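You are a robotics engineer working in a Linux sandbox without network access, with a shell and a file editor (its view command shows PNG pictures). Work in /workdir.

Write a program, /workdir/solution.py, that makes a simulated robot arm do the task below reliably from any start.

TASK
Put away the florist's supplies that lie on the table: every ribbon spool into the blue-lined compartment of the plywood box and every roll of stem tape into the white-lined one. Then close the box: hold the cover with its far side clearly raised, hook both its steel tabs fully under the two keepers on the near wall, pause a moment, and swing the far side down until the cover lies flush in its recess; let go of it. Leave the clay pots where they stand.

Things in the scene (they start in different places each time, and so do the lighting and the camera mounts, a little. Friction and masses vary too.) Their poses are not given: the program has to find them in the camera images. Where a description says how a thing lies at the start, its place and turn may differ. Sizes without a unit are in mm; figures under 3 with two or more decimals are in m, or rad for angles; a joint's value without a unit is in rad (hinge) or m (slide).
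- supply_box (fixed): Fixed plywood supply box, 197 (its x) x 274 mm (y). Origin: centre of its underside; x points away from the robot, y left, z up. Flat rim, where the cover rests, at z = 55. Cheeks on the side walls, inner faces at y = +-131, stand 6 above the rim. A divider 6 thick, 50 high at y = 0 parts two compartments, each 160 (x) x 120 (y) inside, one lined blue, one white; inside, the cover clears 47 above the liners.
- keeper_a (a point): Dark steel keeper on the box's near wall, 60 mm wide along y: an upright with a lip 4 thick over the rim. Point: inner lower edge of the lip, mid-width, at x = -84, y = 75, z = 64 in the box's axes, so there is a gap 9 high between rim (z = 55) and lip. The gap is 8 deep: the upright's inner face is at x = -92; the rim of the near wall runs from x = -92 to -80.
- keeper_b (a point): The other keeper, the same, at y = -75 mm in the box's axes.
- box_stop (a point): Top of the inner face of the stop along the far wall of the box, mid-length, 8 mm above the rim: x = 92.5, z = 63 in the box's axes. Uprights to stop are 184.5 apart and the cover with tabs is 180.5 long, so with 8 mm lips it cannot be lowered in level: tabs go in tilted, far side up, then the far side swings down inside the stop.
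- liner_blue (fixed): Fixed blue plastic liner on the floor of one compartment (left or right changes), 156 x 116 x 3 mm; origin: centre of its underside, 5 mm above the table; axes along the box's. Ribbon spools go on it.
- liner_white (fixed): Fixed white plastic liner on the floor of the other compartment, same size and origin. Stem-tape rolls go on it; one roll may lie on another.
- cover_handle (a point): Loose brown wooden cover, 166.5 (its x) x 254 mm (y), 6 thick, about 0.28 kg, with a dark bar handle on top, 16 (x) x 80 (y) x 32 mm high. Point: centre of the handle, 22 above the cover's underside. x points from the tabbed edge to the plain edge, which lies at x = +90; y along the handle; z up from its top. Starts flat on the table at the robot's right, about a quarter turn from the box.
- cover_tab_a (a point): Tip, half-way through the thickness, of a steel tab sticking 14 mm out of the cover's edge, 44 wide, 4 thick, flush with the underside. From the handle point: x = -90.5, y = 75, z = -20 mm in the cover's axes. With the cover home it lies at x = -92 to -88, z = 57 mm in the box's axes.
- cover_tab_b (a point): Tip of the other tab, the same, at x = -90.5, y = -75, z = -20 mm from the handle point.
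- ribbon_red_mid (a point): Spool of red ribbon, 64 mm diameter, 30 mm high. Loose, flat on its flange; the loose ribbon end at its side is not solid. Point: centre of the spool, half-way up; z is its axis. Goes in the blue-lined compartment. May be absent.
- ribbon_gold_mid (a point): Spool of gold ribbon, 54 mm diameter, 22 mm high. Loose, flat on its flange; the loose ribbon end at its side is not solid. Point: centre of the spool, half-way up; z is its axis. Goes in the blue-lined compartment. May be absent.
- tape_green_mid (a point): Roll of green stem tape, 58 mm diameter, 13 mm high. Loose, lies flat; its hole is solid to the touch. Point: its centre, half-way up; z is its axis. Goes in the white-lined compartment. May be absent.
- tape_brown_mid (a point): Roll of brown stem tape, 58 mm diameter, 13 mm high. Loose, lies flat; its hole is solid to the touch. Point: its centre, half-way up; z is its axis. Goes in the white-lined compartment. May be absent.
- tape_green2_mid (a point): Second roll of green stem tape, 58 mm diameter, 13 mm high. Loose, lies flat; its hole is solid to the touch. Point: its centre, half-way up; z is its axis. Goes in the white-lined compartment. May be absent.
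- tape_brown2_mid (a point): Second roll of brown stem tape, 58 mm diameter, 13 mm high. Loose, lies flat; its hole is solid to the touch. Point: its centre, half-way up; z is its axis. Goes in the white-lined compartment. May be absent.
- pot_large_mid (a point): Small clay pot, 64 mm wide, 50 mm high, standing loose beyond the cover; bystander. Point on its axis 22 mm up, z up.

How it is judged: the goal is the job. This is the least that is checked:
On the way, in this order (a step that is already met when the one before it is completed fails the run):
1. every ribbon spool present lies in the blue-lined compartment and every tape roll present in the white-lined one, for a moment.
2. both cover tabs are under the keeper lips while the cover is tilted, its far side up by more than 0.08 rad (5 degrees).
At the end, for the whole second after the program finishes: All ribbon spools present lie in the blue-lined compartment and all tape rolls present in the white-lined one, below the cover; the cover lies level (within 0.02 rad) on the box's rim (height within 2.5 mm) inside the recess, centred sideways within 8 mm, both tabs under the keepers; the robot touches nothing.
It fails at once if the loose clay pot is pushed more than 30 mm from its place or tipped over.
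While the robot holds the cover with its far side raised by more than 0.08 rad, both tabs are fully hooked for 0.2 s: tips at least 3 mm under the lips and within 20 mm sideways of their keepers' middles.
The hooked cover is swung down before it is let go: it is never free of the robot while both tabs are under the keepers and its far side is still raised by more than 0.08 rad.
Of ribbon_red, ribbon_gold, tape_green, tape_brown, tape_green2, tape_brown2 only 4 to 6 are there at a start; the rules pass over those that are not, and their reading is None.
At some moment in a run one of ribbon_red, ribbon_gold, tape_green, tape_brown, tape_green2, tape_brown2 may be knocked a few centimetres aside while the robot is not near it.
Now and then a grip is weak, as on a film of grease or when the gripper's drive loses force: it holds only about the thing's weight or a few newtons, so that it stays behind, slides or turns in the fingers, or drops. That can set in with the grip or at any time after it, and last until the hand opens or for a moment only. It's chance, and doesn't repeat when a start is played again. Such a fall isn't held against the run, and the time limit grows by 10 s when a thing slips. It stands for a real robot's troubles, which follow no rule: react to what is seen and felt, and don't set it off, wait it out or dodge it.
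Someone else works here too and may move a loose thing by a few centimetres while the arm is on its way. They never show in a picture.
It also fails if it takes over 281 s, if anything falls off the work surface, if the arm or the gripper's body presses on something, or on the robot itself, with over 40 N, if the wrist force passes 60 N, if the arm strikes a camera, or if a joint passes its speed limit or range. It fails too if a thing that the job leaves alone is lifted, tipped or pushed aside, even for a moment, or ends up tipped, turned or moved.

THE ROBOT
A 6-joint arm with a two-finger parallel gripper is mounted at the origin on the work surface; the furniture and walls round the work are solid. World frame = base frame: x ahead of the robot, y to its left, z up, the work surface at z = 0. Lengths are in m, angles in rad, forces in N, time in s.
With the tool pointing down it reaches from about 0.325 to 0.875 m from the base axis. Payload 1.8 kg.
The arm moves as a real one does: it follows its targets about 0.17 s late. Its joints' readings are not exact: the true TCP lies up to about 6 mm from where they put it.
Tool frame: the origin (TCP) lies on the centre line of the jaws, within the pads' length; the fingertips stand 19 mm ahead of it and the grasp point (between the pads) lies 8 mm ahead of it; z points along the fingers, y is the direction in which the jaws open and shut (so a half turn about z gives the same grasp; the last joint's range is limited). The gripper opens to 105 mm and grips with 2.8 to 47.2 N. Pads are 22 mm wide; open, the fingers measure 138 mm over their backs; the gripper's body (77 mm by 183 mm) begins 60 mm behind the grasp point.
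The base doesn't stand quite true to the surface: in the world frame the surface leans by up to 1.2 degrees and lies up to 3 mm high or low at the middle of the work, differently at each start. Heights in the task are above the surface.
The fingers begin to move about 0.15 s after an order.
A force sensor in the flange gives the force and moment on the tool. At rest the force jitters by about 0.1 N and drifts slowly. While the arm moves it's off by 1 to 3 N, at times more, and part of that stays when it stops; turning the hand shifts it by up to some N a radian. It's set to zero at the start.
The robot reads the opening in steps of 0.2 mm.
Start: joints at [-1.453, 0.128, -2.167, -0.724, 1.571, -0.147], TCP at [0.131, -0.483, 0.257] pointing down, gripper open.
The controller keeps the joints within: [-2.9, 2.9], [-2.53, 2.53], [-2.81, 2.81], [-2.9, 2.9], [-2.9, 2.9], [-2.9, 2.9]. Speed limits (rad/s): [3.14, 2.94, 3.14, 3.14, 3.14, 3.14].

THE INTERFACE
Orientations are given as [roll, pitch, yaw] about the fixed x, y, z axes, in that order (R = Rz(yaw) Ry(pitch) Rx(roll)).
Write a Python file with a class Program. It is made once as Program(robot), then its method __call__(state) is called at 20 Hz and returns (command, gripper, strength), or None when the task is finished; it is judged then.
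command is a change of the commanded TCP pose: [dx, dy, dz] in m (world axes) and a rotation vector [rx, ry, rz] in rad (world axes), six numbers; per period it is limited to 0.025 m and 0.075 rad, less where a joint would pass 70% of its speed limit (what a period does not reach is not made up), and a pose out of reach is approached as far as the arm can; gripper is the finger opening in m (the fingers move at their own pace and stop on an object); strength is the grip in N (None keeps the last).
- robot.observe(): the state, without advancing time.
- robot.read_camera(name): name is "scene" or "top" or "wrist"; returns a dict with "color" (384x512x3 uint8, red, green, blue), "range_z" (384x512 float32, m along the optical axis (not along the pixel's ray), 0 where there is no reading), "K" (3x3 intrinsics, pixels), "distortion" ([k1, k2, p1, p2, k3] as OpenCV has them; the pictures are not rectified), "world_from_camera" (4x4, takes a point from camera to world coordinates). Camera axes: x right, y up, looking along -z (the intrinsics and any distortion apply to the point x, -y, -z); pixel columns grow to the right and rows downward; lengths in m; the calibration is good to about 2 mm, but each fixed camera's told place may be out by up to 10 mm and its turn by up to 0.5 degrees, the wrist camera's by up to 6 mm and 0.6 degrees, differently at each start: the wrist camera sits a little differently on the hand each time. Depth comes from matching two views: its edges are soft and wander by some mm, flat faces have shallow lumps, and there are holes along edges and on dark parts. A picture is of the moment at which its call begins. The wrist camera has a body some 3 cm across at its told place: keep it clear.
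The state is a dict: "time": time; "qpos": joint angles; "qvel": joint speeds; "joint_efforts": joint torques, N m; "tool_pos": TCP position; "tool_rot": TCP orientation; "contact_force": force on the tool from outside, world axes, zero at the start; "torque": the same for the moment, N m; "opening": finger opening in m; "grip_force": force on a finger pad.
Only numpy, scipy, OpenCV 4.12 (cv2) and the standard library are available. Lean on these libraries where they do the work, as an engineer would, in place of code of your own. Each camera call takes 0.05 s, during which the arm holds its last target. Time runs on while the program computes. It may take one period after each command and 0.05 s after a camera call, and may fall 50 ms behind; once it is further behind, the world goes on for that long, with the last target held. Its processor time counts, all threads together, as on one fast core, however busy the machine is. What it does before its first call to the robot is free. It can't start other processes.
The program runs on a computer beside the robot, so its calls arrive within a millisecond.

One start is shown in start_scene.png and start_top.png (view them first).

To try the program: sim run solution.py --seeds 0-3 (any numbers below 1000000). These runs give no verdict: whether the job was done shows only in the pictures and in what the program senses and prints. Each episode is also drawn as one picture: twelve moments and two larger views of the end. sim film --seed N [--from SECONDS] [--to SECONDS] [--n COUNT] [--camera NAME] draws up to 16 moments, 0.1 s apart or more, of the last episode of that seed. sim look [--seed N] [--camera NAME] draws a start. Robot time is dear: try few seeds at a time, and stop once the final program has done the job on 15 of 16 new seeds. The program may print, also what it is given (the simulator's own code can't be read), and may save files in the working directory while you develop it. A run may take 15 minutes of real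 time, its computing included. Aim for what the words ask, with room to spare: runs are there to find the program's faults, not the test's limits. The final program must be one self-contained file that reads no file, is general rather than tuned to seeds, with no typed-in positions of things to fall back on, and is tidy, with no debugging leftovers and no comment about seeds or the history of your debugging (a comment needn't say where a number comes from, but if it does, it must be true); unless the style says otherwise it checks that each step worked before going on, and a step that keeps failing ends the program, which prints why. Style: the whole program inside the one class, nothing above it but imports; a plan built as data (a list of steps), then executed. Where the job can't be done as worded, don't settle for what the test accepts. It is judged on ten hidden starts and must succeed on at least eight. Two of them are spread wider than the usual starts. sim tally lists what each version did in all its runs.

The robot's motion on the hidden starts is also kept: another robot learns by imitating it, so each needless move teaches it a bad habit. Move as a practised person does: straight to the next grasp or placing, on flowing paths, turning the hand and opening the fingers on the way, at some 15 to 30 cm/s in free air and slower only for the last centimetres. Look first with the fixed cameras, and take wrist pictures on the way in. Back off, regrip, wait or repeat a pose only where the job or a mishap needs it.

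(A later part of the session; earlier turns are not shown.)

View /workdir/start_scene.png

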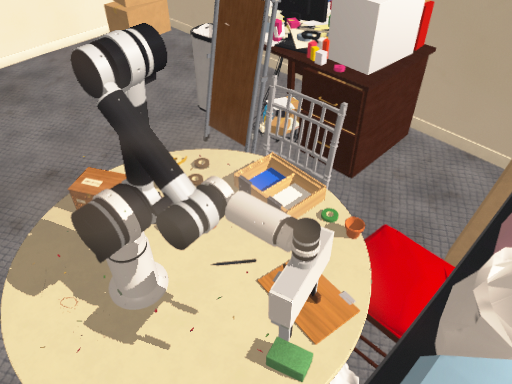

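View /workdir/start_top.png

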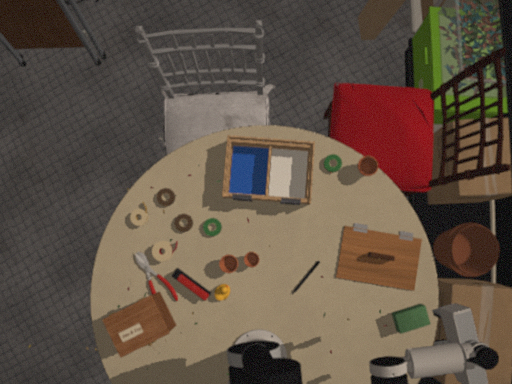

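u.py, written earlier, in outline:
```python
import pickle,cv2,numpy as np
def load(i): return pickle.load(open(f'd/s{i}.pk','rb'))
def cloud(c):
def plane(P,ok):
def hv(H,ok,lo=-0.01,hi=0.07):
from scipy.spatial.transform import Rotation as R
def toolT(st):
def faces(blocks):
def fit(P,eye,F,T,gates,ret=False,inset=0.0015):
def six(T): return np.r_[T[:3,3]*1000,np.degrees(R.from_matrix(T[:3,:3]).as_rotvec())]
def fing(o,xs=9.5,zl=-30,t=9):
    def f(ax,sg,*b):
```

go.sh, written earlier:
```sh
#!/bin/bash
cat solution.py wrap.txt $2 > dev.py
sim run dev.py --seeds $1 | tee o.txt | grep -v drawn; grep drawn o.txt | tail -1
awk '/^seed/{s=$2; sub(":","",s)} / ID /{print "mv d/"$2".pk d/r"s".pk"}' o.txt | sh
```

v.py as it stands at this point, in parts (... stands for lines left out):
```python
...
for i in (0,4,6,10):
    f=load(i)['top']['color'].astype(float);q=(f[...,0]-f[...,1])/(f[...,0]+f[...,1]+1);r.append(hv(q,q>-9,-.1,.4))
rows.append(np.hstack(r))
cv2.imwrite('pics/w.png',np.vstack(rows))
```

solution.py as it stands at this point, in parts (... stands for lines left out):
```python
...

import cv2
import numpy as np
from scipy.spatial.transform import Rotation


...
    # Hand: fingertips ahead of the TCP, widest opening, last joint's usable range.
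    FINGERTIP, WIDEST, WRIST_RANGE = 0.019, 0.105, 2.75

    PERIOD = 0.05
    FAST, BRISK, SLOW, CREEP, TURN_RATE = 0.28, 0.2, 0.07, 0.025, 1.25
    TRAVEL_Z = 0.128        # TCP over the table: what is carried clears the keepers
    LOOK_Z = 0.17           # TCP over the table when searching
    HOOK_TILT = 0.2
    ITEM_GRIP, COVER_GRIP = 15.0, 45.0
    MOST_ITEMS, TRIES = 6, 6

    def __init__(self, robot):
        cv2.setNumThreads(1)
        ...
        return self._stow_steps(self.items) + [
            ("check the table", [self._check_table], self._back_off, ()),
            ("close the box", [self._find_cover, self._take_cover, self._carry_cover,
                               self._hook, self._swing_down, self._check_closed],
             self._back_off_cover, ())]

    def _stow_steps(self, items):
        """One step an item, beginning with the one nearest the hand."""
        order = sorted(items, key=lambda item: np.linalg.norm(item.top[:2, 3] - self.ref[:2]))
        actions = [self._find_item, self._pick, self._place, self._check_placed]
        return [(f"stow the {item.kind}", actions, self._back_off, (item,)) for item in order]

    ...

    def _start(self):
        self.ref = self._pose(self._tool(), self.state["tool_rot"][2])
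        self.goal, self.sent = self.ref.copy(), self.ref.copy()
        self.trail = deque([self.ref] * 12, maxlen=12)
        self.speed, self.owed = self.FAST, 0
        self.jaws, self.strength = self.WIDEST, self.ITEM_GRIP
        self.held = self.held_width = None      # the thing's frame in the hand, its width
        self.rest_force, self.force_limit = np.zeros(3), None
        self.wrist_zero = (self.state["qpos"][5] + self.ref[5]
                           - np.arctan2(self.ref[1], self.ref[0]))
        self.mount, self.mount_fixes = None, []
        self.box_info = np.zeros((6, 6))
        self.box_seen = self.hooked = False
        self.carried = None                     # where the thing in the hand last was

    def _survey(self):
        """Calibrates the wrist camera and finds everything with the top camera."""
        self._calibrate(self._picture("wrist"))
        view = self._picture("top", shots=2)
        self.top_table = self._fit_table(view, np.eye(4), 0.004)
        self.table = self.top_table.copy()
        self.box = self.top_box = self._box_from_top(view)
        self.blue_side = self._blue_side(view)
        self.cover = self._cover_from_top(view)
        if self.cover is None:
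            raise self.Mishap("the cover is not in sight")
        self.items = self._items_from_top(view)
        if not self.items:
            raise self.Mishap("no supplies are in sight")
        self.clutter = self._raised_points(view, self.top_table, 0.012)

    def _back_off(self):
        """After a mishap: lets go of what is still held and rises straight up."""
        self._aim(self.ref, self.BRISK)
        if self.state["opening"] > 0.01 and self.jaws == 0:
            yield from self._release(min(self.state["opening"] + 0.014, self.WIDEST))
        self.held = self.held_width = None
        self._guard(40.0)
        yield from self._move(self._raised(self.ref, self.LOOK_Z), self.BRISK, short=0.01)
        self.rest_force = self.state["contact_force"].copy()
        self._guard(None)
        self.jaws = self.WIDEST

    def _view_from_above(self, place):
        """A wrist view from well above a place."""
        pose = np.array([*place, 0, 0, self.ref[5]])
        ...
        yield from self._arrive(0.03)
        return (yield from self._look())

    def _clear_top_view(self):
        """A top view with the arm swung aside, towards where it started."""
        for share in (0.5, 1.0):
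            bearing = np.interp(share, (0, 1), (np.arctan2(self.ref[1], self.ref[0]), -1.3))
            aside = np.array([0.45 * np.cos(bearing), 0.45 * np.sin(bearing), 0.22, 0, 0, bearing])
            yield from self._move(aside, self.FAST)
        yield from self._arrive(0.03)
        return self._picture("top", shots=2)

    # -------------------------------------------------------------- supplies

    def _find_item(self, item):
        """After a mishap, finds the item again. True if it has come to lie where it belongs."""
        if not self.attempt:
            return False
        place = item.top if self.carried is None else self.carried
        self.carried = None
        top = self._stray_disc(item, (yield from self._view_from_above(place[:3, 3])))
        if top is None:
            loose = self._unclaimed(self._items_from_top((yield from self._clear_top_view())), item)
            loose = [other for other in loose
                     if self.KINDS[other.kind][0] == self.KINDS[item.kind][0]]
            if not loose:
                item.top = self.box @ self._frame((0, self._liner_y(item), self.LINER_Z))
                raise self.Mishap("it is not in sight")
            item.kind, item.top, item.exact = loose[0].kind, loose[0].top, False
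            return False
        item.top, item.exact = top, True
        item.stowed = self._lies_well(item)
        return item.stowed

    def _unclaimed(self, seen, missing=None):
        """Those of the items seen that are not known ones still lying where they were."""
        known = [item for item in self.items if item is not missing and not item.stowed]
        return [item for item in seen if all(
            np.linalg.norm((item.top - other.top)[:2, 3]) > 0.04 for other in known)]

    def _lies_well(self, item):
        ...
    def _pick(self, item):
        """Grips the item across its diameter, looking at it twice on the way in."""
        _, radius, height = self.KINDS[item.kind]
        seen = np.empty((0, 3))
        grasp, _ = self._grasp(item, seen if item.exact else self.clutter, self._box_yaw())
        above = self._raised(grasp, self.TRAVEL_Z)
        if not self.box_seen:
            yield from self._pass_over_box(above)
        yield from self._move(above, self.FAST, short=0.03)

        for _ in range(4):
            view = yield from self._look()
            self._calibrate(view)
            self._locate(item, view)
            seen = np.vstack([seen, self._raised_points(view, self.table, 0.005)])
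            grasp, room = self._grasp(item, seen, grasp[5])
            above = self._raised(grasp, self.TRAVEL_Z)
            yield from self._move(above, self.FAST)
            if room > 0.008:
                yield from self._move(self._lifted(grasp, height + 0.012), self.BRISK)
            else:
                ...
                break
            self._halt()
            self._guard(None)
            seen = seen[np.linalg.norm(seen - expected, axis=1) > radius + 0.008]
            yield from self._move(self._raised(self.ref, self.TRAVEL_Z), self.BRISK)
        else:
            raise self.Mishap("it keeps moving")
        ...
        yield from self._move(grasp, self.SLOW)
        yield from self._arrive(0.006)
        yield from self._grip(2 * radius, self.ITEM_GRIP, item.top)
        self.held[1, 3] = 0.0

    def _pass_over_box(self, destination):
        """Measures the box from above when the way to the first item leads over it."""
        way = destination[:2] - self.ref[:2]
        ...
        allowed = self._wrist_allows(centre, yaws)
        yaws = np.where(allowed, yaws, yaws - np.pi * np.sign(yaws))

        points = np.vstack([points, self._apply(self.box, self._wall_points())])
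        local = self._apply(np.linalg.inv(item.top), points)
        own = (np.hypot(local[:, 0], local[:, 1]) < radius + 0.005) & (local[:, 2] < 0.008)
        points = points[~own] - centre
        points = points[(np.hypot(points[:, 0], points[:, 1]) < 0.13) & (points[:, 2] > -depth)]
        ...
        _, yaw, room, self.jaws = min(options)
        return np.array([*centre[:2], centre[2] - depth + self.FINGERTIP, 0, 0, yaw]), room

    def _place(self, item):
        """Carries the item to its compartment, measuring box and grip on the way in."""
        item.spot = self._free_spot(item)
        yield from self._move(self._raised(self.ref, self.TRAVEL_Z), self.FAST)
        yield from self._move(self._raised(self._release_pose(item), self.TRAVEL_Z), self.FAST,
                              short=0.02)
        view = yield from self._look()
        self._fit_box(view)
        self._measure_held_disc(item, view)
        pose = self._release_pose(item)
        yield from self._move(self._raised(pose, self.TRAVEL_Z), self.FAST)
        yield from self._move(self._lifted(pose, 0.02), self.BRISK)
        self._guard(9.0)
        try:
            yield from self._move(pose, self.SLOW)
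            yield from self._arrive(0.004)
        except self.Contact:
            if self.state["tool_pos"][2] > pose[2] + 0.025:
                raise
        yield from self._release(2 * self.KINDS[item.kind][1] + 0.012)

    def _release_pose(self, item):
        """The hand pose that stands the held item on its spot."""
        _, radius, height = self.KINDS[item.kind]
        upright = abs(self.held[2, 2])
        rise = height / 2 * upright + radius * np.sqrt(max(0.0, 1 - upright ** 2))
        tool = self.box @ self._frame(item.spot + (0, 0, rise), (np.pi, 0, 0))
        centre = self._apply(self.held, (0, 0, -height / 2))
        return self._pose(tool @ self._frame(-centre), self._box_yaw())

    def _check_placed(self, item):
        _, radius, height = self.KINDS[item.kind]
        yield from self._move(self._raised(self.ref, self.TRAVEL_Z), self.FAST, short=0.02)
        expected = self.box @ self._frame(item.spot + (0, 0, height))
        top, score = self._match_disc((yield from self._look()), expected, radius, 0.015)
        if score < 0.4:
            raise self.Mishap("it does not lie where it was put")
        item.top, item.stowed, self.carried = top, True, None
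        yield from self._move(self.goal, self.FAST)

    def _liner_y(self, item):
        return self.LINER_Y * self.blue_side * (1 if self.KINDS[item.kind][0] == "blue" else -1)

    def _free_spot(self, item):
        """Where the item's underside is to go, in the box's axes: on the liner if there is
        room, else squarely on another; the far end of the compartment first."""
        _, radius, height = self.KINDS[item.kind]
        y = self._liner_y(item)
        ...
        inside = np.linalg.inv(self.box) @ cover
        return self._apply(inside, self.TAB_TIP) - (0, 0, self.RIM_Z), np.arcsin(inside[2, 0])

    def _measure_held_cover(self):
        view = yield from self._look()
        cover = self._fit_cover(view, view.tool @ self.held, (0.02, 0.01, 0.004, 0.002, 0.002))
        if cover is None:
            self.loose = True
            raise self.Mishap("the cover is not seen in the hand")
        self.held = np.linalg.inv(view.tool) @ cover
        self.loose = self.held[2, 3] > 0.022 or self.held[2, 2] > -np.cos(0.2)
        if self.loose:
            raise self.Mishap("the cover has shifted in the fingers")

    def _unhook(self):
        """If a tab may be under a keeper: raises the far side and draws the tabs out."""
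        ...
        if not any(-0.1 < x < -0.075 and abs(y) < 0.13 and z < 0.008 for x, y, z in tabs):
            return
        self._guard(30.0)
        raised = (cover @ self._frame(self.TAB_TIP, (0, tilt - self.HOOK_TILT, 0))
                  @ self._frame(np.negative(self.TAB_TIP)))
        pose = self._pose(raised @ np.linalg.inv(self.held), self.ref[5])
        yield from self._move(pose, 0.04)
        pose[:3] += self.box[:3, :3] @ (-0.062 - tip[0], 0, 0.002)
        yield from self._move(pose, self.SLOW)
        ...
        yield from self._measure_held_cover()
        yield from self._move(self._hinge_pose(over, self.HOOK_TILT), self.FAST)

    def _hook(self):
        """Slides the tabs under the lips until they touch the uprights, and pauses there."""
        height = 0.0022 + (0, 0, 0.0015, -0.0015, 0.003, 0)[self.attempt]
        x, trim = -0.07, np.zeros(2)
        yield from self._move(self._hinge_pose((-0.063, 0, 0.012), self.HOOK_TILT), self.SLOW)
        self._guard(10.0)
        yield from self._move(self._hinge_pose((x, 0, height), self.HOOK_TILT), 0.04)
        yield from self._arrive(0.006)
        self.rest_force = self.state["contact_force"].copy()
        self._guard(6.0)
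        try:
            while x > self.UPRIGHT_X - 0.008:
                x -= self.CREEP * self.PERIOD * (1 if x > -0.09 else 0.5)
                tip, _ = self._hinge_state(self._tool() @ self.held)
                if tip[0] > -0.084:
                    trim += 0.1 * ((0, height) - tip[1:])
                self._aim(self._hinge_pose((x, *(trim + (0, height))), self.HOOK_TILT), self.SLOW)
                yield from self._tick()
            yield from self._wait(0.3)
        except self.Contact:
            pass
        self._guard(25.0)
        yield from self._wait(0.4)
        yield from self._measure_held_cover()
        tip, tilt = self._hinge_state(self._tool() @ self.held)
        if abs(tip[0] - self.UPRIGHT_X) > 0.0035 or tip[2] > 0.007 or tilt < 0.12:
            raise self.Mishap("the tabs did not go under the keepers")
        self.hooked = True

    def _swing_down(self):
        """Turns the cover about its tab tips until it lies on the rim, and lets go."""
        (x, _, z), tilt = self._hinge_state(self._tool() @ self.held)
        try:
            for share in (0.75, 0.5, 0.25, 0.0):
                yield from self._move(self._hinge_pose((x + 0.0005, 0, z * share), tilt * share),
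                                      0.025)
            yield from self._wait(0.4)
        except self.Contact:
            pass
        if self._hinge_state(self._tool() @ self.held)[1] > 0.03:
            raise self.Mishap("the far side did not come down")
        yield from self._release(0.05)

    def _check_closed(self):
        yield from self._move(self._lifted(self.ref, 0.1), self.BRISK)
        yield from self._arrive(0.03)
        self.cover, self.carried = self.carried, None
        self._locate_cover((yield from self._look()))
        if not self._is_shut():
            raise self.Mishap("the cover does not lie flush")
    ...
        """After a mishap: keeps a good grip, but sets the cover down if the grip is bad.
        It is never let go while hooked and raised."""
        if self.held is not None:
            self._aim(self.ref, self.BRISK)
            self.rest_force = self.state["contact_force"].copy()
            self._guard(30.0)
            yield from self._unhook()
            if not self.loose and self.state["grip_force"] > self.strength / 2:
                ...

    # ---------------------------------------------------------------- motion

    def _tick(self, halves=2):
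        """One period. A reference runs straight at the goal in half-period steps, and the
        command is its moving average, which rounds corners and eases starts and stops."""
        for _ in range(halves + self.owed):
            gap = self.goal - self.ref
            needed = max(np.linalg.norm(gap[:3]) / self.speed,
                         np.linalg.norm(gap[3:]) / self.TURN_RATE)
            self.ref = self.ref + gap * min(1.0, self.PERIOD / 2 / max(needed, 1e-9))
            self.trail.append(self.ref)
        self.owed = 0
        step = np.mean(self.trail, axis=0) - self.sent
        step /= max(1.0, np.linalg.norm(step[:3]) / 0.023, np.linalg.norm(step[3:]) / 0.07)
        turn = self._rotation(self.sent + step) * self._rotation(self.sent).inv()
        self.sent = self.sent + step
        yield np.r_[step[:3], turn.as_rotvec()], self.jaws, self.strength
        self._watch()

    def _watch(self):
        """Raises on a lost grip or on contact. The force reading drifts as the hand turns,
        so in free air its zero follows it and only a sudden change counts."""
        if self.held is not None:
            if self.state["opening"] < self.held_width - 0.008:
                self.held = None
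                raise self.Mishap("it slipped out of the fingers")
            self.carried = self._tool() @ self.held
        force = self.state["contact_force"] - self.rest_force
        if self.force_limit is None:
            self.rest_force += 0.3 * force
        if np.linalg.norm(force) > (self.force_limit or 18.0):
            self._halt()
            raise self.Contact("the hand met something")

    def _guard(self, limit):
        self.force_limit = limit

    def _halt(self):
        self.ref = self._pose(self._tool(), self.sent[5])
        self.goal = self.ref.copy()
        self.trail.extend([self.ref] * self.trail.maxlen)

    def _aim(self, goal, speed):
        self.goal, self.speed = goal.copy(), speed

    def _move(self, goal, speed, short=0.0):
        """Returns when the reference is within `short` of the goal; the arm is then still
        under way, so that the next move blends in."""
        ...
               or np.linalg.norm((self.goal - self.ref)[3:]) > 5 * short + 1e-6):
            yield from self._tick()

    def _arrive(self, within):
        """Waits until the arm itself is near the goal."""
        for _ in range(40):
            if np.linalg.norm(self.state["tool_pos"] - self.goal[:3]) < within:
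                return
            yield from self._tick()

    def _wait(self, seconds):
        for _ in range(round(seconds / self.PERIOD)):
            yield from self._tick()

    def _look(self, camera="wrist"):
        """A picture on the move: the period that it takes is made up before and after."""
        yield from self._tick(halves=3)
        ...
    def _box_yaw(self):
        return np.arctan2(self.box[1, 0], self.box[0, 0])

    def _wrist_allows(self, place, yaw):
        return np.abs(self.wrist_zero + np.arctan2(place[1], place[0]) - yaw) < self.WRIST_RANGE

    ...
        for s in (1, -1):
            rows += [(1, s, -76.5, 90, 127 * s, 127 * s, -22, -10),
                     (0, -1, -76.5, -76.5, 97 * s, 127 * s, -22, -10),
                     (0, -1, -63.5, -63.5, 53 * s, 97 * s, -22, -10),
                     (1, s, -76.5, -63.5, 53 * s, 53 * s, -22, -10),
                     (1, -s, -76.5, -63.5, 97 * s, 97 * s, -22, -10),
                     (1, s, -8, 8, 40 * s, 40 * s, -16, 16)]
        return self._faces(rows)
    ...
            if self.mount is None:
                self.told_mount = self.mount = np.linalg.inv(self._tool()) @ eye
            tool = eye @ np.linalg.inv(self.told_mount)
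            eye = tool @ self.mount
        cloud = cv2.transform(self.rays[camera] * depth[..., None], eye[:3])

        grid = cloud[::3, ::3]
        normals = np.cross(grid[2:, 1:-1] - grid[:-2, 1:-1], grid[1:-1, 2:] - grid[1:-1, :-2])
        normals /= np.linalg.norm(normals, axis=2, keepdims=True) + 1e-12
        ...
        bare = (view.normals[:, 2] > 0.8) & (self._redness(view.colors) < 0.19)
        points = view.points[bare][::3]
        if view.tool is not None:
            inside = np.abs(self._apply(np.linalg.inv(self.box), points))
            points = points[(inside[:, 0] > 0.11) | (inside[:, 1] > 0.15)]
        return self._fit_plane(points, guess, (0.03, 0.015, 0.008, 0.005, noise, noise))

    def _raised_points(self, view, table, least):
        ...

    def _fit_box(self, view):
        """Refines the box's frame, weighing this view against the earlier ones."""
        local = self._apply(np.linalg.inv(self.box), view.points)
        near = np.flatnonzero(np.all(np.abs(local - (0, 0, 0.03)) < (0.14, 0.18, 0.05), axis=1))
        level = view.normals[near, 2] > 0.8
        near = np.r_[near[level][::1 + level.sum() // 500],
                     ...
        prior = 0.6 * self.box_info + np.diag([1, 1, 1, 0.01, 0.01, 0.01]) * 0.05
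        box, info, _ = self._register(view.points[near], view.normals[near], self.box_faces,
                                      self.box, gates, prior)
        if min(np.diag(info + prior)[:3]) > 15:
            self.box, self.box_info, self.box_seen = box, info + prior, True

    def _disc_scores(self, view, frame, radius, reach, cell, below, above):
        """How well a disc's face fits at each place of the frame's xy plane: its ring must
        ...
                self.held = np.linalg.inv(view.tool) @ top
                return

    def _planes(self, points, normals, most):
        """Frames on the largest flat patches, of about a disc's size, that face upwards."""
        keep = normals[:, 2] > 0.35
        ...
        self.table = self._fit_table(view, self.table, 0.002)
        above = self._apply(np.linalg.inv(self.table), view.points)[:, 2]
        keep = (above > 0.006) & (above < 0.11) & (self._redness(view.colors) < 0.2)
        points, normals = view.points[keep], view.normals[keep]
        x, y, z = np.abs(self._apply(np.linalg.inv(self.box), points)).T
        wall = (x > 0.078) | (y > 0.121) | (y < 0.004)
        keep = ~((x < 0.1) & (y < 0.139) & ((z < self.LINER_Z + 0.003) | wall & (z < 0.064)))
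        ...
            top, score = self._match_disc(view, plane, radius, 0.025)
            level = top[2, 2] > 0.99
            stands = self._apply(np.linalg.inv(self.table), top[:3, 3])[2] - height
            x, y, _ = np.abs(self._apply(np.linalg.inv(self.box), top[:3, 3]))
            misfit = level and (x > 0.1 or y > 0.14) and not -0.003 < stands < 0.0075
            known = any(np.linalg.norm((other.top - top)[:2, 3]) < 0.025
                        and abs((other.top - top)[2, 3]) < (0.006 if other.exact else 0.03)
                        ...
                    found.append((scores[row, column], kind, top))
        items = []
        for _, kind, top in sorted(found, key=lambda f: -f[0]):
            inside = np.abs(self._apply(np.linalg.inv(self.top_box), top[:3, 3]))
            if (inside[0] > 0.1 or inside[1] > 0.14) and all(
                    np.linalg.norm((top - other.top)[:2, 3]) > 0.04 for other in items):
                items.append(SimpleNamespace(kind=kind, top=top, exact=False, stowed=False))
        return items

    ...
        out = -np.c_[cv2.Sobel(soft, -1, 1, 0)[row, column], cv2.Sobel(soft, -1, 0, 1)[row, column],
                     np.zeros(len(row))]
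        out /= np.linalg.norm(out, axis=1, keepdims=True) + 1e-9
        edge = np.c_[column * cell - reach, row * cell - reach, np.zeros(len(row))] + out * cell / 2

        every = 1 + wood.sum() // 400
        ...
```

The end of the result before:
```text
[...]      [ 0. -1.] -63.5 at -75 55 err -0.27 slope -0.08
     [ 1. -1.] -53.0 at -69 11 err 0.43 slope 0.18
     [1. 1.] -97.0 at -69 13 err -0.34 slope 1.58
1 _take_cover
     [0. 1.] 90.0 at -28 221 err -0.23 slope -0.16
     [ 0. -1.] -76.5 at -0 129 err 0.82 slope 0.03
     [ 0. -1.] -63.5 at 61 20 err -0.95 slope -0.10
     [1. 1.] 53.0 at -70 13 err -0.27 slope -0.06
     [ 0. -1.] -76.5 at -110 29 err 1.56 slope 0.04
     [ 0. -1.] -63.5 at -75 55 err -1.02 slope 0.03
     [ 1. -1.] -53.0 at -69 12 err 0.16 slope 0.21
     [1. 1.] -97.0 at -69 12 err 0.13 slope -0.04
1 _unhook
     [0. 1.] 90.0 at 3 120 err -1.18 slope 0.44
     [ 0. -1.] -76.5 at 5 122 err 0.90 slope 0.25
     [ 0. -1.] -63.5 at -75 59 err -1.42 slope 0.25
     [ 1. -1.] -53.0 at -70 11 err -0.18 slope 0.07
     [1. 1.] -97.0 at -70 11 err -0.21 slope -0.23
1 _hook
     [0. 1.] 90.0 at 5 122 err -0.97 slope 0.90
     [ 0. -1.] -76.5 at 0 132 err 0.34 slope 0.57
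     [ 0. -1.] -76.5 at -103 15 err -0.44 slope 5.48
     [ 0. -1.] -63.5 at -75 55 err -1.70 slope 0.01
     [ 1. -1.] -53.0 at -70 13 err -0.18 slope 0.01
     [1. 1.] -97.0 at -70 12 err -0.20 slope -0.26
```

```bash
cd /workdir; cat > t5.py <<'E'
from u import *
import sys
from solution import Program
class Fake:
    def read_camera(s,n): return s.c[n]
ims=[]
for e in sys.argv[1:]:
    log,pics,ev=pickle.load(open(f'd/r{e}.pk','rb'));f=Fake();f.c={'top':pics[1][4],'wrist':pics[0][4]}
    p=Program(f);p.state=pics[0][3];p._start();p._survey()
    for k,(t,ph,n,st,c) in enumerate(pics):
        if n!='wrist' or k<3:continue
        p.state=st;f.c['wrist']=c;p.jaws=st['opening'];v=p._picture('wrist')
        if ph=='_place':p._fit_box(v)
        if ph=='_pick' and st['tool_pos'][2]>.11 and pics[k+1][3]['tool_pos'][2]<.11:
            it=min(p.items,key=lambda i:np.linalg.norm(i.top[:2,3]-pics[k+1][3]['tool_pos'][:2]))
            g0,r0=p._grasp(it,p.clutter,p._box_yaw())
            p._locate(it,v);Q=p._raised_points(v,p.table,.005);g,room=p._grasp(it,Q,g0[5])
            im=np.zeros((400,400,3),np.uint8);c0=it.top[:3,3];px=lambda q:(int(200-(q[1]-c0[1])*1600),int(200-(q[0]-c0[0])*1600))
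            Q=np.vstack([Q,p._apply(p.box,p._wall_points())]);col=hv(p._apply(np.linalg.inv(p.table),Q)[:,2:3],np.ones((len(Q),1),bool))[:,0]
            for q,cc in zip(Q,col): cv2.circle(im,px(q),2,cc.tolist(),-1)
            F=p._frame(g[:3],(0,0,g[5]))
            for s in(1,-1): cv2.polylines(im,[np.array([px(p._apply(F,(x,s*(p.jaws/2+y),0))) for x,y in((-.011,0),(.011,0),(.011,.017),(-.011,.017))])],True,(255,255,255))
            cv2.putText(im,'%s %s r%.0f turn %.0f/%.0f'%(e,it.kind,room*1000,np.degrees(g0[5]-p._box_yaw()),np.degrees(g[5]-p._box_yaw())),(3,15),0,.55,(255,255,255));ims.append(im)
ims+=[ims[0]*0]*4
cv2.imwrite('pics/w.png',np.vstack([np.hstack(ims[i:i+5]) for i in range(0,min(len(ims)-4,25),5)]))
E
python3 t5.py 0 1
```

View /workdir/pics/w.png

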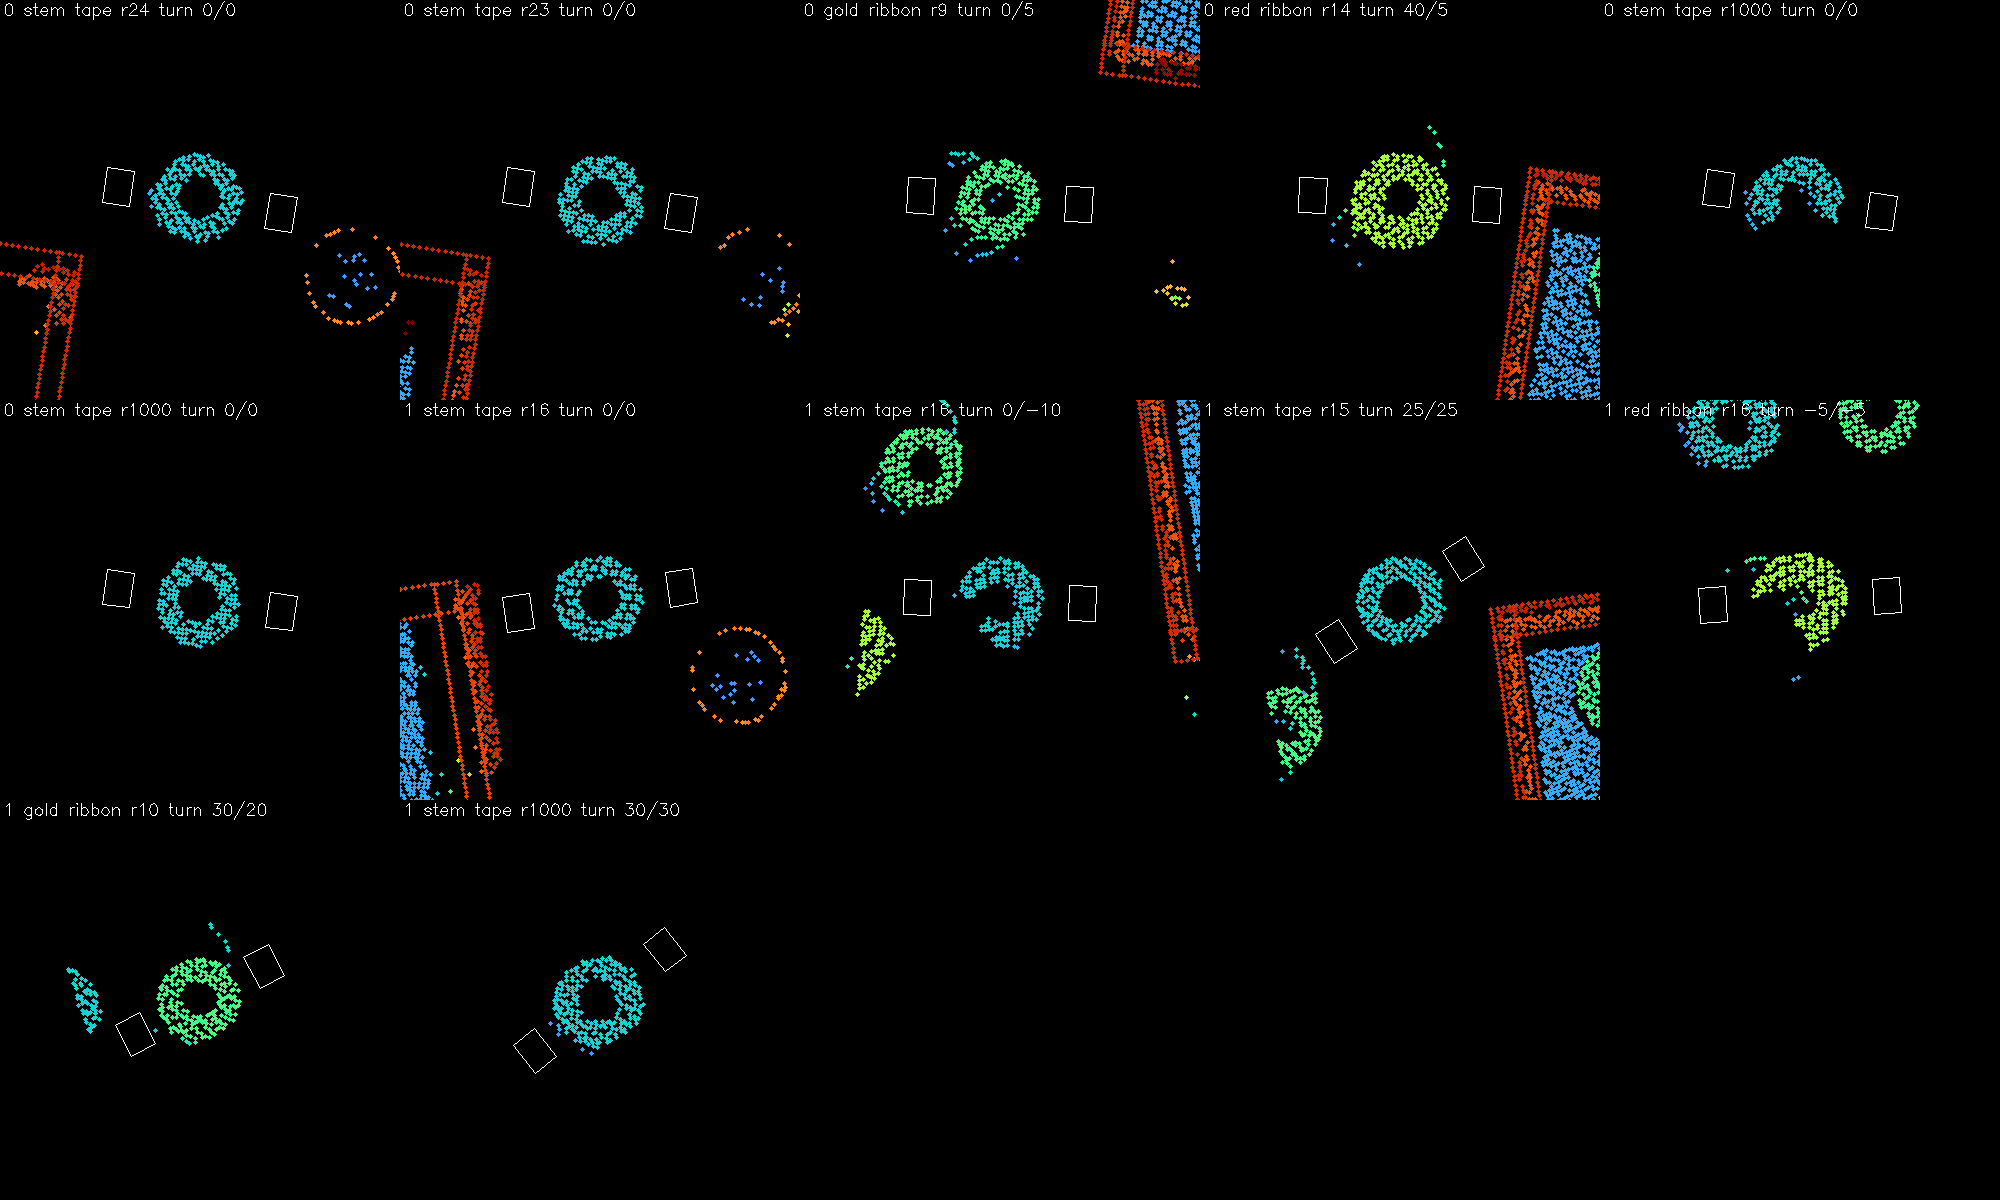

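```bash
cd /workdir; cat > ed.py <<'E'
class Ed:
    def __init__(s,f='solution.py'): s.f=f; s.s=open(f).read()
    def rep(s,a,b):
        assert s.s.count(a)==1,(s.s.count(a),a); s.s=s.s.replace(a,b)
    def fn(s,name,new):
        a=s.s.index('    def %s('%name)
        import re
        m=re.search(r'\n\n    (def |@|# )',s.s[a:]); b=a+m.start()+2 if m else len(s.s)
        s.s=s.s[:a]+(new.strip('\n')+'\n'+('\n' if m else '') if new else '')+s.s[b:]
    def save(s): open(s.f,'w').write(s.s)
E
python3 - <<'E'
from ed import Ed
e=Ed()
e.rep("from scipy.spatial.transform","from scipy.spatial import cKDTree\nfrom scipy.spatial.transform")
e.rep("        self.speed, self.owed = self.FAST, 0\n","""        self.speed, self.round_base, self.owed = self.FAST, False, 0
        self.orders, self.trim, self.trimming = deque(maxlen=8), np.zeros(3), False
""")
e.rep("        self.mount, self.mount_fixes = None, []\n","        self.mount, self.mount_fixes, self.top_shift = None, [], np.zeros(3)\n")
e.fn('_survey','''
    def _survey(self):
        """Calibrates the wrist camera and finds everything with the top camera."""
        self._calibrate(self._picture("wrist"))
        view = self._picture("top", shots=2)
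        self.top_table = self._fit_table(view, np.eye(4), 0.004)
        self.table = self.top_table.copy()
        self.box = self._box_from_top(view)
        self.blue_side = self._blue_side(view)
        self.cover = self._cover_from_top(view)
        if self.cover is None:
            raise self.Mishap("the cover is not in sight")
        self.items = self._items_from_top(view)
        if not self.items:
            raise self.Mishap("no supplies are in sight")
        points = self._raised_points(view.cloud[np.isfinite(view.cloud[..., 0])], 0.018)
        other = ~self._over_box(points, 0.01)
        for item in self.items:
            other &= np.linalg.norm(points[:, :2] - item.top[:2, 3], axis=1) > 0.044
        self.clutter = points[other]
''')
e.rep("np.abs(self._apply(np.linalg.inv(self.top_box), top[:3, 3]))\n            if (inside[0] > 0.1 or inside[1] > 0.14) and all(","XX\n            if not self._over_box(top[:3, 3]) and all(")
e.rep("            inside = XX\n","")
e.fn('_back_off','''
    def _back_off(self):
        """After a mishap: lets go of what is still held and rises straight up."""
        self._aim(self.ref, self.BRISK)
        self.trimming = False
        if self.jaws == 0 and (self.held is not None or self.state["grip_force"] > 0.5):
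            yield from self._release(min(self.state["opening"] + 0.014, self.WIDEST))
        self.held = None
        self._guard(40.0)
        yield from self._move(self._raised(self.ref, self.LOOK_Z), self.FAST)
        self._guard(None, rezero=True)
        self.jaws = 0.09
''')
e.rep("LOOK_Z = 0.17 ","LOOK_Z = 0.15 ")
e.fn('_clear_top_view','''
    def _clear_top_view(self):
        """A top view with the arm swung aside, back to where it started."""
        yield from self._move(self.home, self.FAST)
        yield from self._arrive(0.03)
        return self._picture("top", shots=2)
''')
e.rep("        self.goal, self.sent = self.ref.copy(), self.ref.copy()\n","        self.home, self.goal, self.sent = self.ref.copy(), self.ref.copy(), self.ref.copy()\n")
e.fn('_find_item','''
    def _find_item(self, item):
        """After a mishap, finds the item again. True if nothing is left to do about it."""
        if not self.attempt:
            return False
        place = item.top if self.carried is None else self.carried
        self.carried = None
        top = self._stray_disc(item, (yield from self._view_from_above(place[:3, 3])))
        if top is not None:
            item.top, item.exact = top, True
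            item.stowed = self._lies_well(item)
            return item.stowed
        if self.attempt > 2 and not item.gripped and len(self.items) > self.FEWEST_ITEMS:
            print(f"What was taken for a {item.kind} from above is none.")
            self.items = [other for other in self.items if other is not item]
            return True
        known = [other for other in self.items if other is not item and not other.stowed]
        for seen in self._items_from_top((yield from self._clear_top_view())):
            if self.KINDS[seen.kind][0] == self.KINDS[item.kind][0] and all(
                    np.linalg.norm((seen.top - other.top)[:2, 3]) > 0.04 for other in known):
                item.kind, item.top, item.exact = seen.kind, seen.top, False
                return False
        item.top = self.box.copy()
        raise self.Mishap("it is not on the table")
''')
e.fn('_unclaimed','')
e.rep("    MOST_ITEMS, TRIES = 6, 6\n","    FEWEST_ITEMS, MOST_ITEMS = 4, 6\n    TRIES = 6\n")
e.rep("exact=False, stowed=False))","exact=False, gripped=False,\n                                             stowed=False))")
e.rep('''        grasp, _ = self._grasp(item, seen if item.exact else self.clutter, self._box_yaw())
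        above = self._raised(grasp, self.TRAVEL_Z)
        if not self.box_seen:
            yield from self._pass_over_box(above)
        yield from self._move(above, self.FAST, short=0.03)
''','''        grasp, _ = self._grasp(item, self.clutter, self._box_yaw())
        yield from self._move(self._raised(grasp, self.TRAVEL_Z), self.FAST, short=0.03)
''')
e.rep('''        seen = np.empty((0, 3))
''','''        seen = self.clutter if self.box_seen else np.empty((0, 3))
''')
e.rep('''            seen = np.vstack([seen, self._raised_points(view, self.table, 0.005)])
            grasp, room = self._grasp(item, seen, grasp[5])
            above = self._raised(grasp, self.TRAVEL_Z)
            yield from self._move(above, self.FAST)
''','''            grasp, room = self._grasp(item, np.vstack([seen, self._obstacles(view)]), grasp[5])
            yield from self._move(self._raised(grasp, self.TRAVEL_Z), self.FAST)
''')
e.rep("            seen = seen[np.linalg.norm(seen - expected, axis=1) > radius + 0.008]\n","")
e.rep("        self.held[1, 3] = 0.0\n","        self.held[1, 3] = 0.0\n        item.gripped = True\n")
e.fn('_pass_over_box','')
e.rep('''        points = np.vstack([points, self._apply(self.box, self._wall_points())])
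''','''        turn = np.linspace(0, 2 * np.pi, 50)
        circle = np.c_[np.cos(turn), np.sin(turn), 0 * turn]
        points = np.vstack([points, self._apply(self.box, self._wall_points())]
                           + [self._apply(other.top, circle * self.KINDS[other.kind][1])
                              for other in self.items if other is not item])
''')
e.rep("< radius + 0.005) & (local[:, 2] < 0.008)","< radius + 0.007) & (local[:, 2] < 0.008)")
e.fn('_place','''
    def _place(self, item):
        """Carries the item to its compartment, measuring the box, what is in it and the grip
        on the way in. True if the item had to be put back to make room first."""
        origin = self.ref.copy()
        item.spot = self._free_spot(item)
        yield from self._move(self._raised(self.ref, self.TRAVEL_Z), self.FAST)
        for short in (0.02, 0.0, 0.0):
            if item.spot is None:
                break
            yield from self._move(self._raised(self._release_pose(item), self.TRAVEL_Z),
                                  self.FAST, short)
            view = yield from self._look()
            self._fit_box(view)
            if self.box_seen:
                self._measure_held_disc(item, view)
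                self._follow_stowed(item, view)
                item.spot = self._free_spot(item)
                break
            yield from self._arrive(0.02)
        else:
            raise self.Mishap("the box is not where it was seen")
        if item.spot is not None:
            yield from self._set_down(item, self._release_pose(item))
            return False
        blocker = min(self._mates(item), key=lambda other: abs(self._in_box(other.top[:3, 3])[0]))
        blocker.stowed, blocker.moves = False, blocker.moves + 1
        if blocker.moves > 2:
            raise self.Mishap("there is no room in its compartment")
        yield from self._set_down(item, origin)
        yield from self._move(self._raised(self.ref, self.TRAVEL_Z), self.FAST)
        self.plan[:0] = self._stow_steps([blocker]) + self._stow_steps([item])
        return True

    def _set_down(self, item, pose):
        yield from self._move(self._raised(pose, self.TRAVEL_Z), self.FAST)
        yield from self._move(self._lifted(pose, 0.02), self.BRISK)
        self._guard(9.0)
        try:
            yield from self._move(pose, self.SLOW)
            yield from self._arrive(0.004)
        except self.Contact:
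            if self.state["tool_pos"][2] > pose[2] + 0.025:
                raise
        yield from self._release(2 * self.KINDS[item.kind][1] + 0.012)
''')
e.rep("gripped=False,\n                                             stowed=False))","gripped=False,\n                                             stowed=False, moves=0))")
e.fn('_free_spot','''
    def _mates(self, item):
        """What is already stowed in the item's compartment."""
        return [other for other in self.items if other.stowed
                and self.KINDS[other.kind][0] == self.KINDS[item.kind][0]]

    def _free_spot(self, item):
        """Where the item's underside is to go, in the box's axes: on the liner if there is
        room, else squarely on another; the far end first. None if there is no such place."""
        _, radius, height = self.KINDS[item.kind]
        mates = [(self._in_box(other.top[:3, 3]), self.KINDS[other.kind][1], other.top[2, 2] > 0.99)
                 for other in self._mates(item)]
        middle, options = self._liner_y(item), []
        for x in np.linspace(-0.045, 0.045, 31):
            below = [(top[2], np.hypot(top[0] - x, top[1] - middle), level)
                     for top, other_radius, level in mates
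                     if np.hypot(top[0] - x, top[1] - middle) < other_radius + radius + 0.003]
            z, off, level = max(below, default=(self.LINER_Z, 0.0, True))
            if level and off < 0.018 and z + height < self.RIM_Z - 0.003:
                options.append((len(below) + 2 * off + abs(abs(x) - 0.039) - 0.1 * x, x, z))
        if not options:
            return None
        _, x, z = min(options)
        return np.array([x, middle, z])
''')
e.rep('''    def _planes(''','''    def _follow_stowed(self, item, view):
        """Updates the places of the uppermost things in the item's compartment."""
        mates = self._mates(item)
        for mate in mates:
            if any(0.006 < (other.top - mate.top)[2, 3]
                   and np.linalg.norm((other.top - mate.top)[:2, 3]) < 0.045 for other in mates):
                continue
            top, score = self._match_disc(view, mate.top, self.KINDS[mate.kind][1], 0.045)
            if score < 0.5 or any(np.linalg.norm((other.top - top)[:3, 3]) < 0.012
                                  for other in mates if other is not mate):
                top = self._stray_disc(mate, view)
            if top is not None and np.linalg.norm((top - mate.top)[:3, 3]) < 0.08:
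                mate.top = top

    def _planes(''')
# cover
e.rep('''        self.held = np.linalg.inv(view.tool) @ cover
''','''        held = np.linalg.inv(view.tool) @ cover
        # The pads centre and square the handle better than the picture can tell.
        self.held = self._frame((0, 0, 0), (0, 0, np.arctan(held[0, 0] / held[1, 0]))) @ held
        self.held[1, 3] = 0.0
''')
e.rep("-63.5, -63.5, 53","-65, -65, 53");e.s=e.s.replace("-76.5, -63.5,","-76.5, -65,")
e.rep("np.zeros(len(row))] + out * cell / 2","np.zeros(len(row))] + out * 1.4 * cell")
e.fn('_hook','''
    def _hook(self):
        """Slides the tabs under the lips until they touch the uprights, and pauses there."""
        height = 0.0022 + (0, 0, 0.0015, -0.0015, 0.003, 0)[self.attempt]

        def pose(x, z=height):
            return self._hinge_pose((x, 0, z), self.HOOK_TILT)

        yield from self._move(pose(-0.063, 0.012), self.SLOW)
        self.trimming = True
        self._guard(10.0)
        yield from self._move(pose(-0.07), 0.04)
        yield from self._arrive(0.008)
        self._guard(5.0, rezero=True)
        try:
            yield from self._move(pose(self.UPRIGHT_X + 0.001), self.CREEP)
            yield from self._move(pose(self.UPRIGHT_X - 0.007), self.CREEP / 2)
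            yield from self._wait(0.3)
        except self.Contact:
            pass
        self._guard(25.0)
        yield from self._wait(0.4)
        yield from self._measure_held_cover()
        (x, _, z), tilt = self._hinge_state(self._tool() @ self.held)
        if not (-0.006 < x - self.UPRIGHT_X < 0.003 and -0.003 < z < 0.007 and tilt > 0.12):
            raise self.Mishap("the tabs did not go under the keepers")
        self.hooked = True
''')
e.fn('_swing_down','''
    def _swing_down(self):
        """Turns the cover about its tab tips, easing them off the uprights, until it lies on
        the rim; then lets go."""
        start = self._tool() @ self.held
        (_, y, z), tilt = self._hinge_state(start)
        try:
            for share in (0.25, 0.5, 0.75, 1.0):
                pose = self._swung(start, -share * tilt)
                pose[:3] += self.box[:3, :3] @ (0.0012, -y * min(1.0, 2 * share), -z * share)
                yield from self._move(pose, self.CREEP)
            yield from self._wait(0.4)
        except self.Contact:
            pass
        self.trimming = False
        if self._hinge_state(self._tool() @ self.held)[1] > 0.05:
            raise self.Mishap("the far side did not come down")
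        yield from self._release(0.05)
''')
e.rep('''    def _measure_held_cover(''','''    def _swung(self, cover, angle):
        """The hand pose that raises the held cover's far side by an angle about its tab tips."""
        turned = (cover @ self._frame(self.TAB_TIP, (0, -angle, 0))
                  @ self._frame(np.negative(self.TAB_TIP)))
        return self._pose(turned @ np.linalg.inv(self.held), self.ref[5])

    def _measure_held_cover(''')
e.rep('''        raised = (cover @ self._frame(self.TAB_TIP, (0, tilt - self.HOOK_TILT, 0))
                  @ self._frame(np.negative(self.TAB_TIP)))
        pose = self._pose(raised @ np.linalg.inv(self.held), self.ref[5])
''','''        pose = self._swung(cover, self.HOOK_TILT - tilt)
''')
e.rep('''            self._aim(self.ref, self.BRISK)
            self.rest_force = self.state["contact_force"].copy()
            self._guard(30.0)
''','''            self._aim(self.ref, self.BRISK)
            self.trimming = False
            self._guard(30.0, rezero=True)
''')
e.rep('''            self.rest_force = self.state["contact_force"].copy()
            self._guard(10.0)
''','''            self._guard(10.0, rezero=True)
''')
e.rep('''        self.rest_force = self.state["contact_force"].copy()
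        self._guard(None)
''','''        self._guard(None, rezero=True)
''')
e.fn('_guard','''
    def _guard(self, limit, rezero=False):
        """Sets the force that stops the hand; None is for free air."""
        self.force_limit = limit
        if rezero:
            self.rest_force = np.array(self.state["contact_force"], float)
''')
e.fn('_tick','''
    def _tick(self, halves=2):
        """One period. A reference runs at the goal in half-period steps, and the command is
        its moving average, which rounds corners and eases starts and stops."""
        for _ in range(halves + self.owed):
            self.ref = self._advanced(self.PERIOD / 2)
            self.trail.append(self.ref)
        self.owed = 0
        self._update_trim()
        step = np.mean(self.trail, axis=0) + np.r_[self.trim, 0, 0, 0] - self.sent
        step /= max(1.0, np.linalg.norm(step[:3]) / 0.023, np.linalg.norm(step[3:]) / 0.07)
        turn = self._rotation(self.sent + step) * self._rotation(self.sent).inv()
        self.sent = self.sent + step
        self.orders.append((self.state["time"], *self.sent[:3]))
        yield np.r_[step[:3], turn.as_rotvec()], self.jaws, self.strength
        self._watch()

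    def _advanced(self, seconds):
        """The reference a little later: straight on, or in an arc round the base."""
        gap = self.goal - self.ref
        here, there = complex(*self.ref[:2]), complex(*self.goal[:2])
        across = here * np.log(there / here) if self.round_base else there - here
        needed = max(np.hypot(abs(across), gap[2]) / self.speed,
                     np.linalg.norm(gap[3:]) / self.TURN_RATE)
        if needed <= seconds:
            return self.goal.copy()
        return self.ref + np.r_[across.real, across.imag, gap[2:]] * seconds / needed

    def _update_trim(self):
        """Joint friction leaves the hand some mm off its orders. While the cover is fitted,
        the sideways and vertical parts of that are measured and made up for."""
        wanted = np.zeros(3)
        if self.trimming:
            times, *places = np.array(self.orders).T
            due = [np.interp(self.state["time"] - self.LAG, times, axis) for axis in places]
            behind = self.box[:3, :3].T @ (due - self.state["tool_pos"])
            most = np.array([0, 0.005, 0.003])
            wanted = self.box[:3, :3] @ np.clip(behind, -most, most)
        self.trim += 0.3 * (wanted - self.trim)
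''')
e.rep("    PERIOD = 0.05\n","    PERIOD, LAG = 0.05, 0.21      # the control period; how late the hand is after an order\n")
e.rep('''        self.goal, self.speed = goal.copy(), speed
''','''        self.goal, self.speed = goal.copy(), speed
        self.round_base = abs(np.angle(complex(*goal[:2]) / complex(*self.ref[:2]))) > 1.0
''')
e.fn('_arrive','''
    def _arrive(self, within):
        """Waits until the arm itself is near the goal."""
        for _ in range(60):
            if np.linalg.norm(self.state["tool_pos"] - self.goal[:3]) < within:
                return
            yield from self._tick()
        if np.linalg.norm(self.state["tool_pos"] - self.sent[:3]) > 0.012:
            self._halt()
            self.sent = self.ref.copy()     # some orders were cut short: count on from here
            raise self.Mishap("the arm did not get there")
''')
e.rep('''    def _wrist_allows(''','''    def _in_box(self, points):
        return self._apply(np.linalg.inv(self.box), points)

    def _over_box(self, points, margin=0.002):
        size = np.array([0.0985, 0.137]) + margin
        return np.all(np.abs(self._in_box(points)[..., :2]) < size, axis=-1)

    def _wrist_allows(''')
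e.rep('''            eye = tool @ self.mount
''','''            eye = tool @ self.mount
        else:
            eye[:3, 3] += self.top_shift
''')
e.rep('''            inside = np.abs(self._apply(np.linalg.inv(self.box), points))
            points = points[(inside[:, 0] > 0.11) | (inside[:, 1] > 0.15)]
''','''            points = points[~self._over_box(points, 0.012)]
''')
e.fn('_raised_points','''
    def _raised_points(self, points, least):
        """Those of the points that stand above the table, thinned to a 3 mm grid."""
        height = self._apply(np.linalg.inv(self.table), points)[:, 2]
        points = points[(height > least) & (height < 0.15)]
        cells = np.round(points / (0.003, 0.003, 0.01)).astype(np.int64) @ (1 << 24, 1 << 12, 1)
        return points[np.unique(cells, return_index=True)[1]]

    def _obstacles(self, view):
        """The tops of the things in a wrist view, without the fingers. Low, thin traces are
        left out: they are blurred edges and loose ribbon ends."""
        ahead = self._apply(np.linalg.inv(view.tool), view.points)[:, 2] > 0.03
        points = self._raised_points(view.points[ahead & (view.normals[:, 2] > 0.6)], 0.005)
        solid = cKDTree(points).query_ball_point(points, 0.007, return_length=True) >= 8
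        return points[solid | (self._apply(np.linalg.inv(self.table), points)[:, 2] > 0.033)]
''')
e.rep('''        if min(np.diag(info + prior)[:3]) > 15:
            self.box, self.box_info, self.box_seen = box, info + prior, True
''','''        if min(np.diag(info + prior)[:3]) < 25:
            return
        if not self.box_seen:       # bring what the top camera saw in line with the hand
            self.top_shift = (box - self.box)[:3, 3]
            self.clutter += self.top_shift
            for frame in [self.top_table, self.cover] + [i.top for i in self.items if not i.exact]:
                frame[:3, 3] += self.top_shift
        self.box, self.box_info, self.box_seen = box, info + prior, True
''')
e.rep("        local = self._apply(np.linalg.inv(self.box), view.points)\n","        local = self._in_box(view.points)\n")
e.rep("np.abs(self._apply(np.linalg.inv(self.box), points)).T","np.abs(self._in_box(points)).T")
e.rep('''            x, y, _ = np.abs(self._apply(np.linalg.inv(self.box), top[:3, 3]))
            misfit = level and (x > 0.1 or y > 0.14) and not''','''            misfit = level and not self._over_box(top[:3, 3]) and not''')
e.rep('''        points, normals = view.points[keep], view.normals[keep]
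''','''        keep &= self._apply(np.linalg.inv(view.tool), view.points)[:, 2] > 0.04
        points, normals = view.points[keep], view.normals[keep]
''')
e.save()
E
./go.sh 1-4
```

```text
seed 1: ran (51.1 s)
  peaks (forces smoothed over 0.04 s; joint_speed as a share of its limit): {'wrist_N': 12.01, 'joint_speed': 0.5}
  printed:
    43.5 s, close the box: the tabs did not go under the keepers.
    final tip [-92.3  -0.5   0.1] 0.002
    Done: the supplies are stowed and the box is closed.
    ID 024b588a items 6
seed 2: ran (50.2 s)
  peaks (forces smoothed over 0.04 s; joint_speed as a share of its limit): {'wrist_N': 14.22, 'joint_speed': 0.52}; upsets: ['ribbon_red was moved 19 mm at 7.9 s']
  printed:
    final tip [-92.8  -0.5   0.1] 0.0008
    Done: the supplies are stowed and the box is closed.
    ID 02119254 items 6
seed 3: ran (52.85 s)
  peaks (forces smoothed over 0.04 s; joint_speed as a share of its limit): {'wrist_N': 43.84, 'joint_speed': 0.52}; upsets: ['ribbon_red was moved 25 mm at 1.7 s', 'tape_green2 knocked at 34.5 s']
  printed:
    33.8 s, close the box: it slipped out of the fingers.
    final tip [-83.5  -1.3  -0.1] 0.0488
    43.5 s, close the box: the cover does not lie flush.
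    51.0 s, close the box: the hand met something.
    Done: the supplies are stowed and the box is closed.
    ID 020565f7 items 5
seed 4: ran (44.05 s)
  peaks (forces smoothed over 0.04 s; joint_speed as a share of its limit): {'wrist_N': 16.72, 'joint_speed': 0.34}
  printed:
    33.5 s, close the box: the tabs did not go under the keepers.
    36.7 s, close the box: the tabs did not go under the keepers.
    final tip [-88.8   0.4   0.5] -0.0031
    Done: the supplies are stowed and the box is closed.
    ID 0245cb8a items 4
4 run
seed 4 drawn, picture: /workdir/pics/film_24_4.png
```

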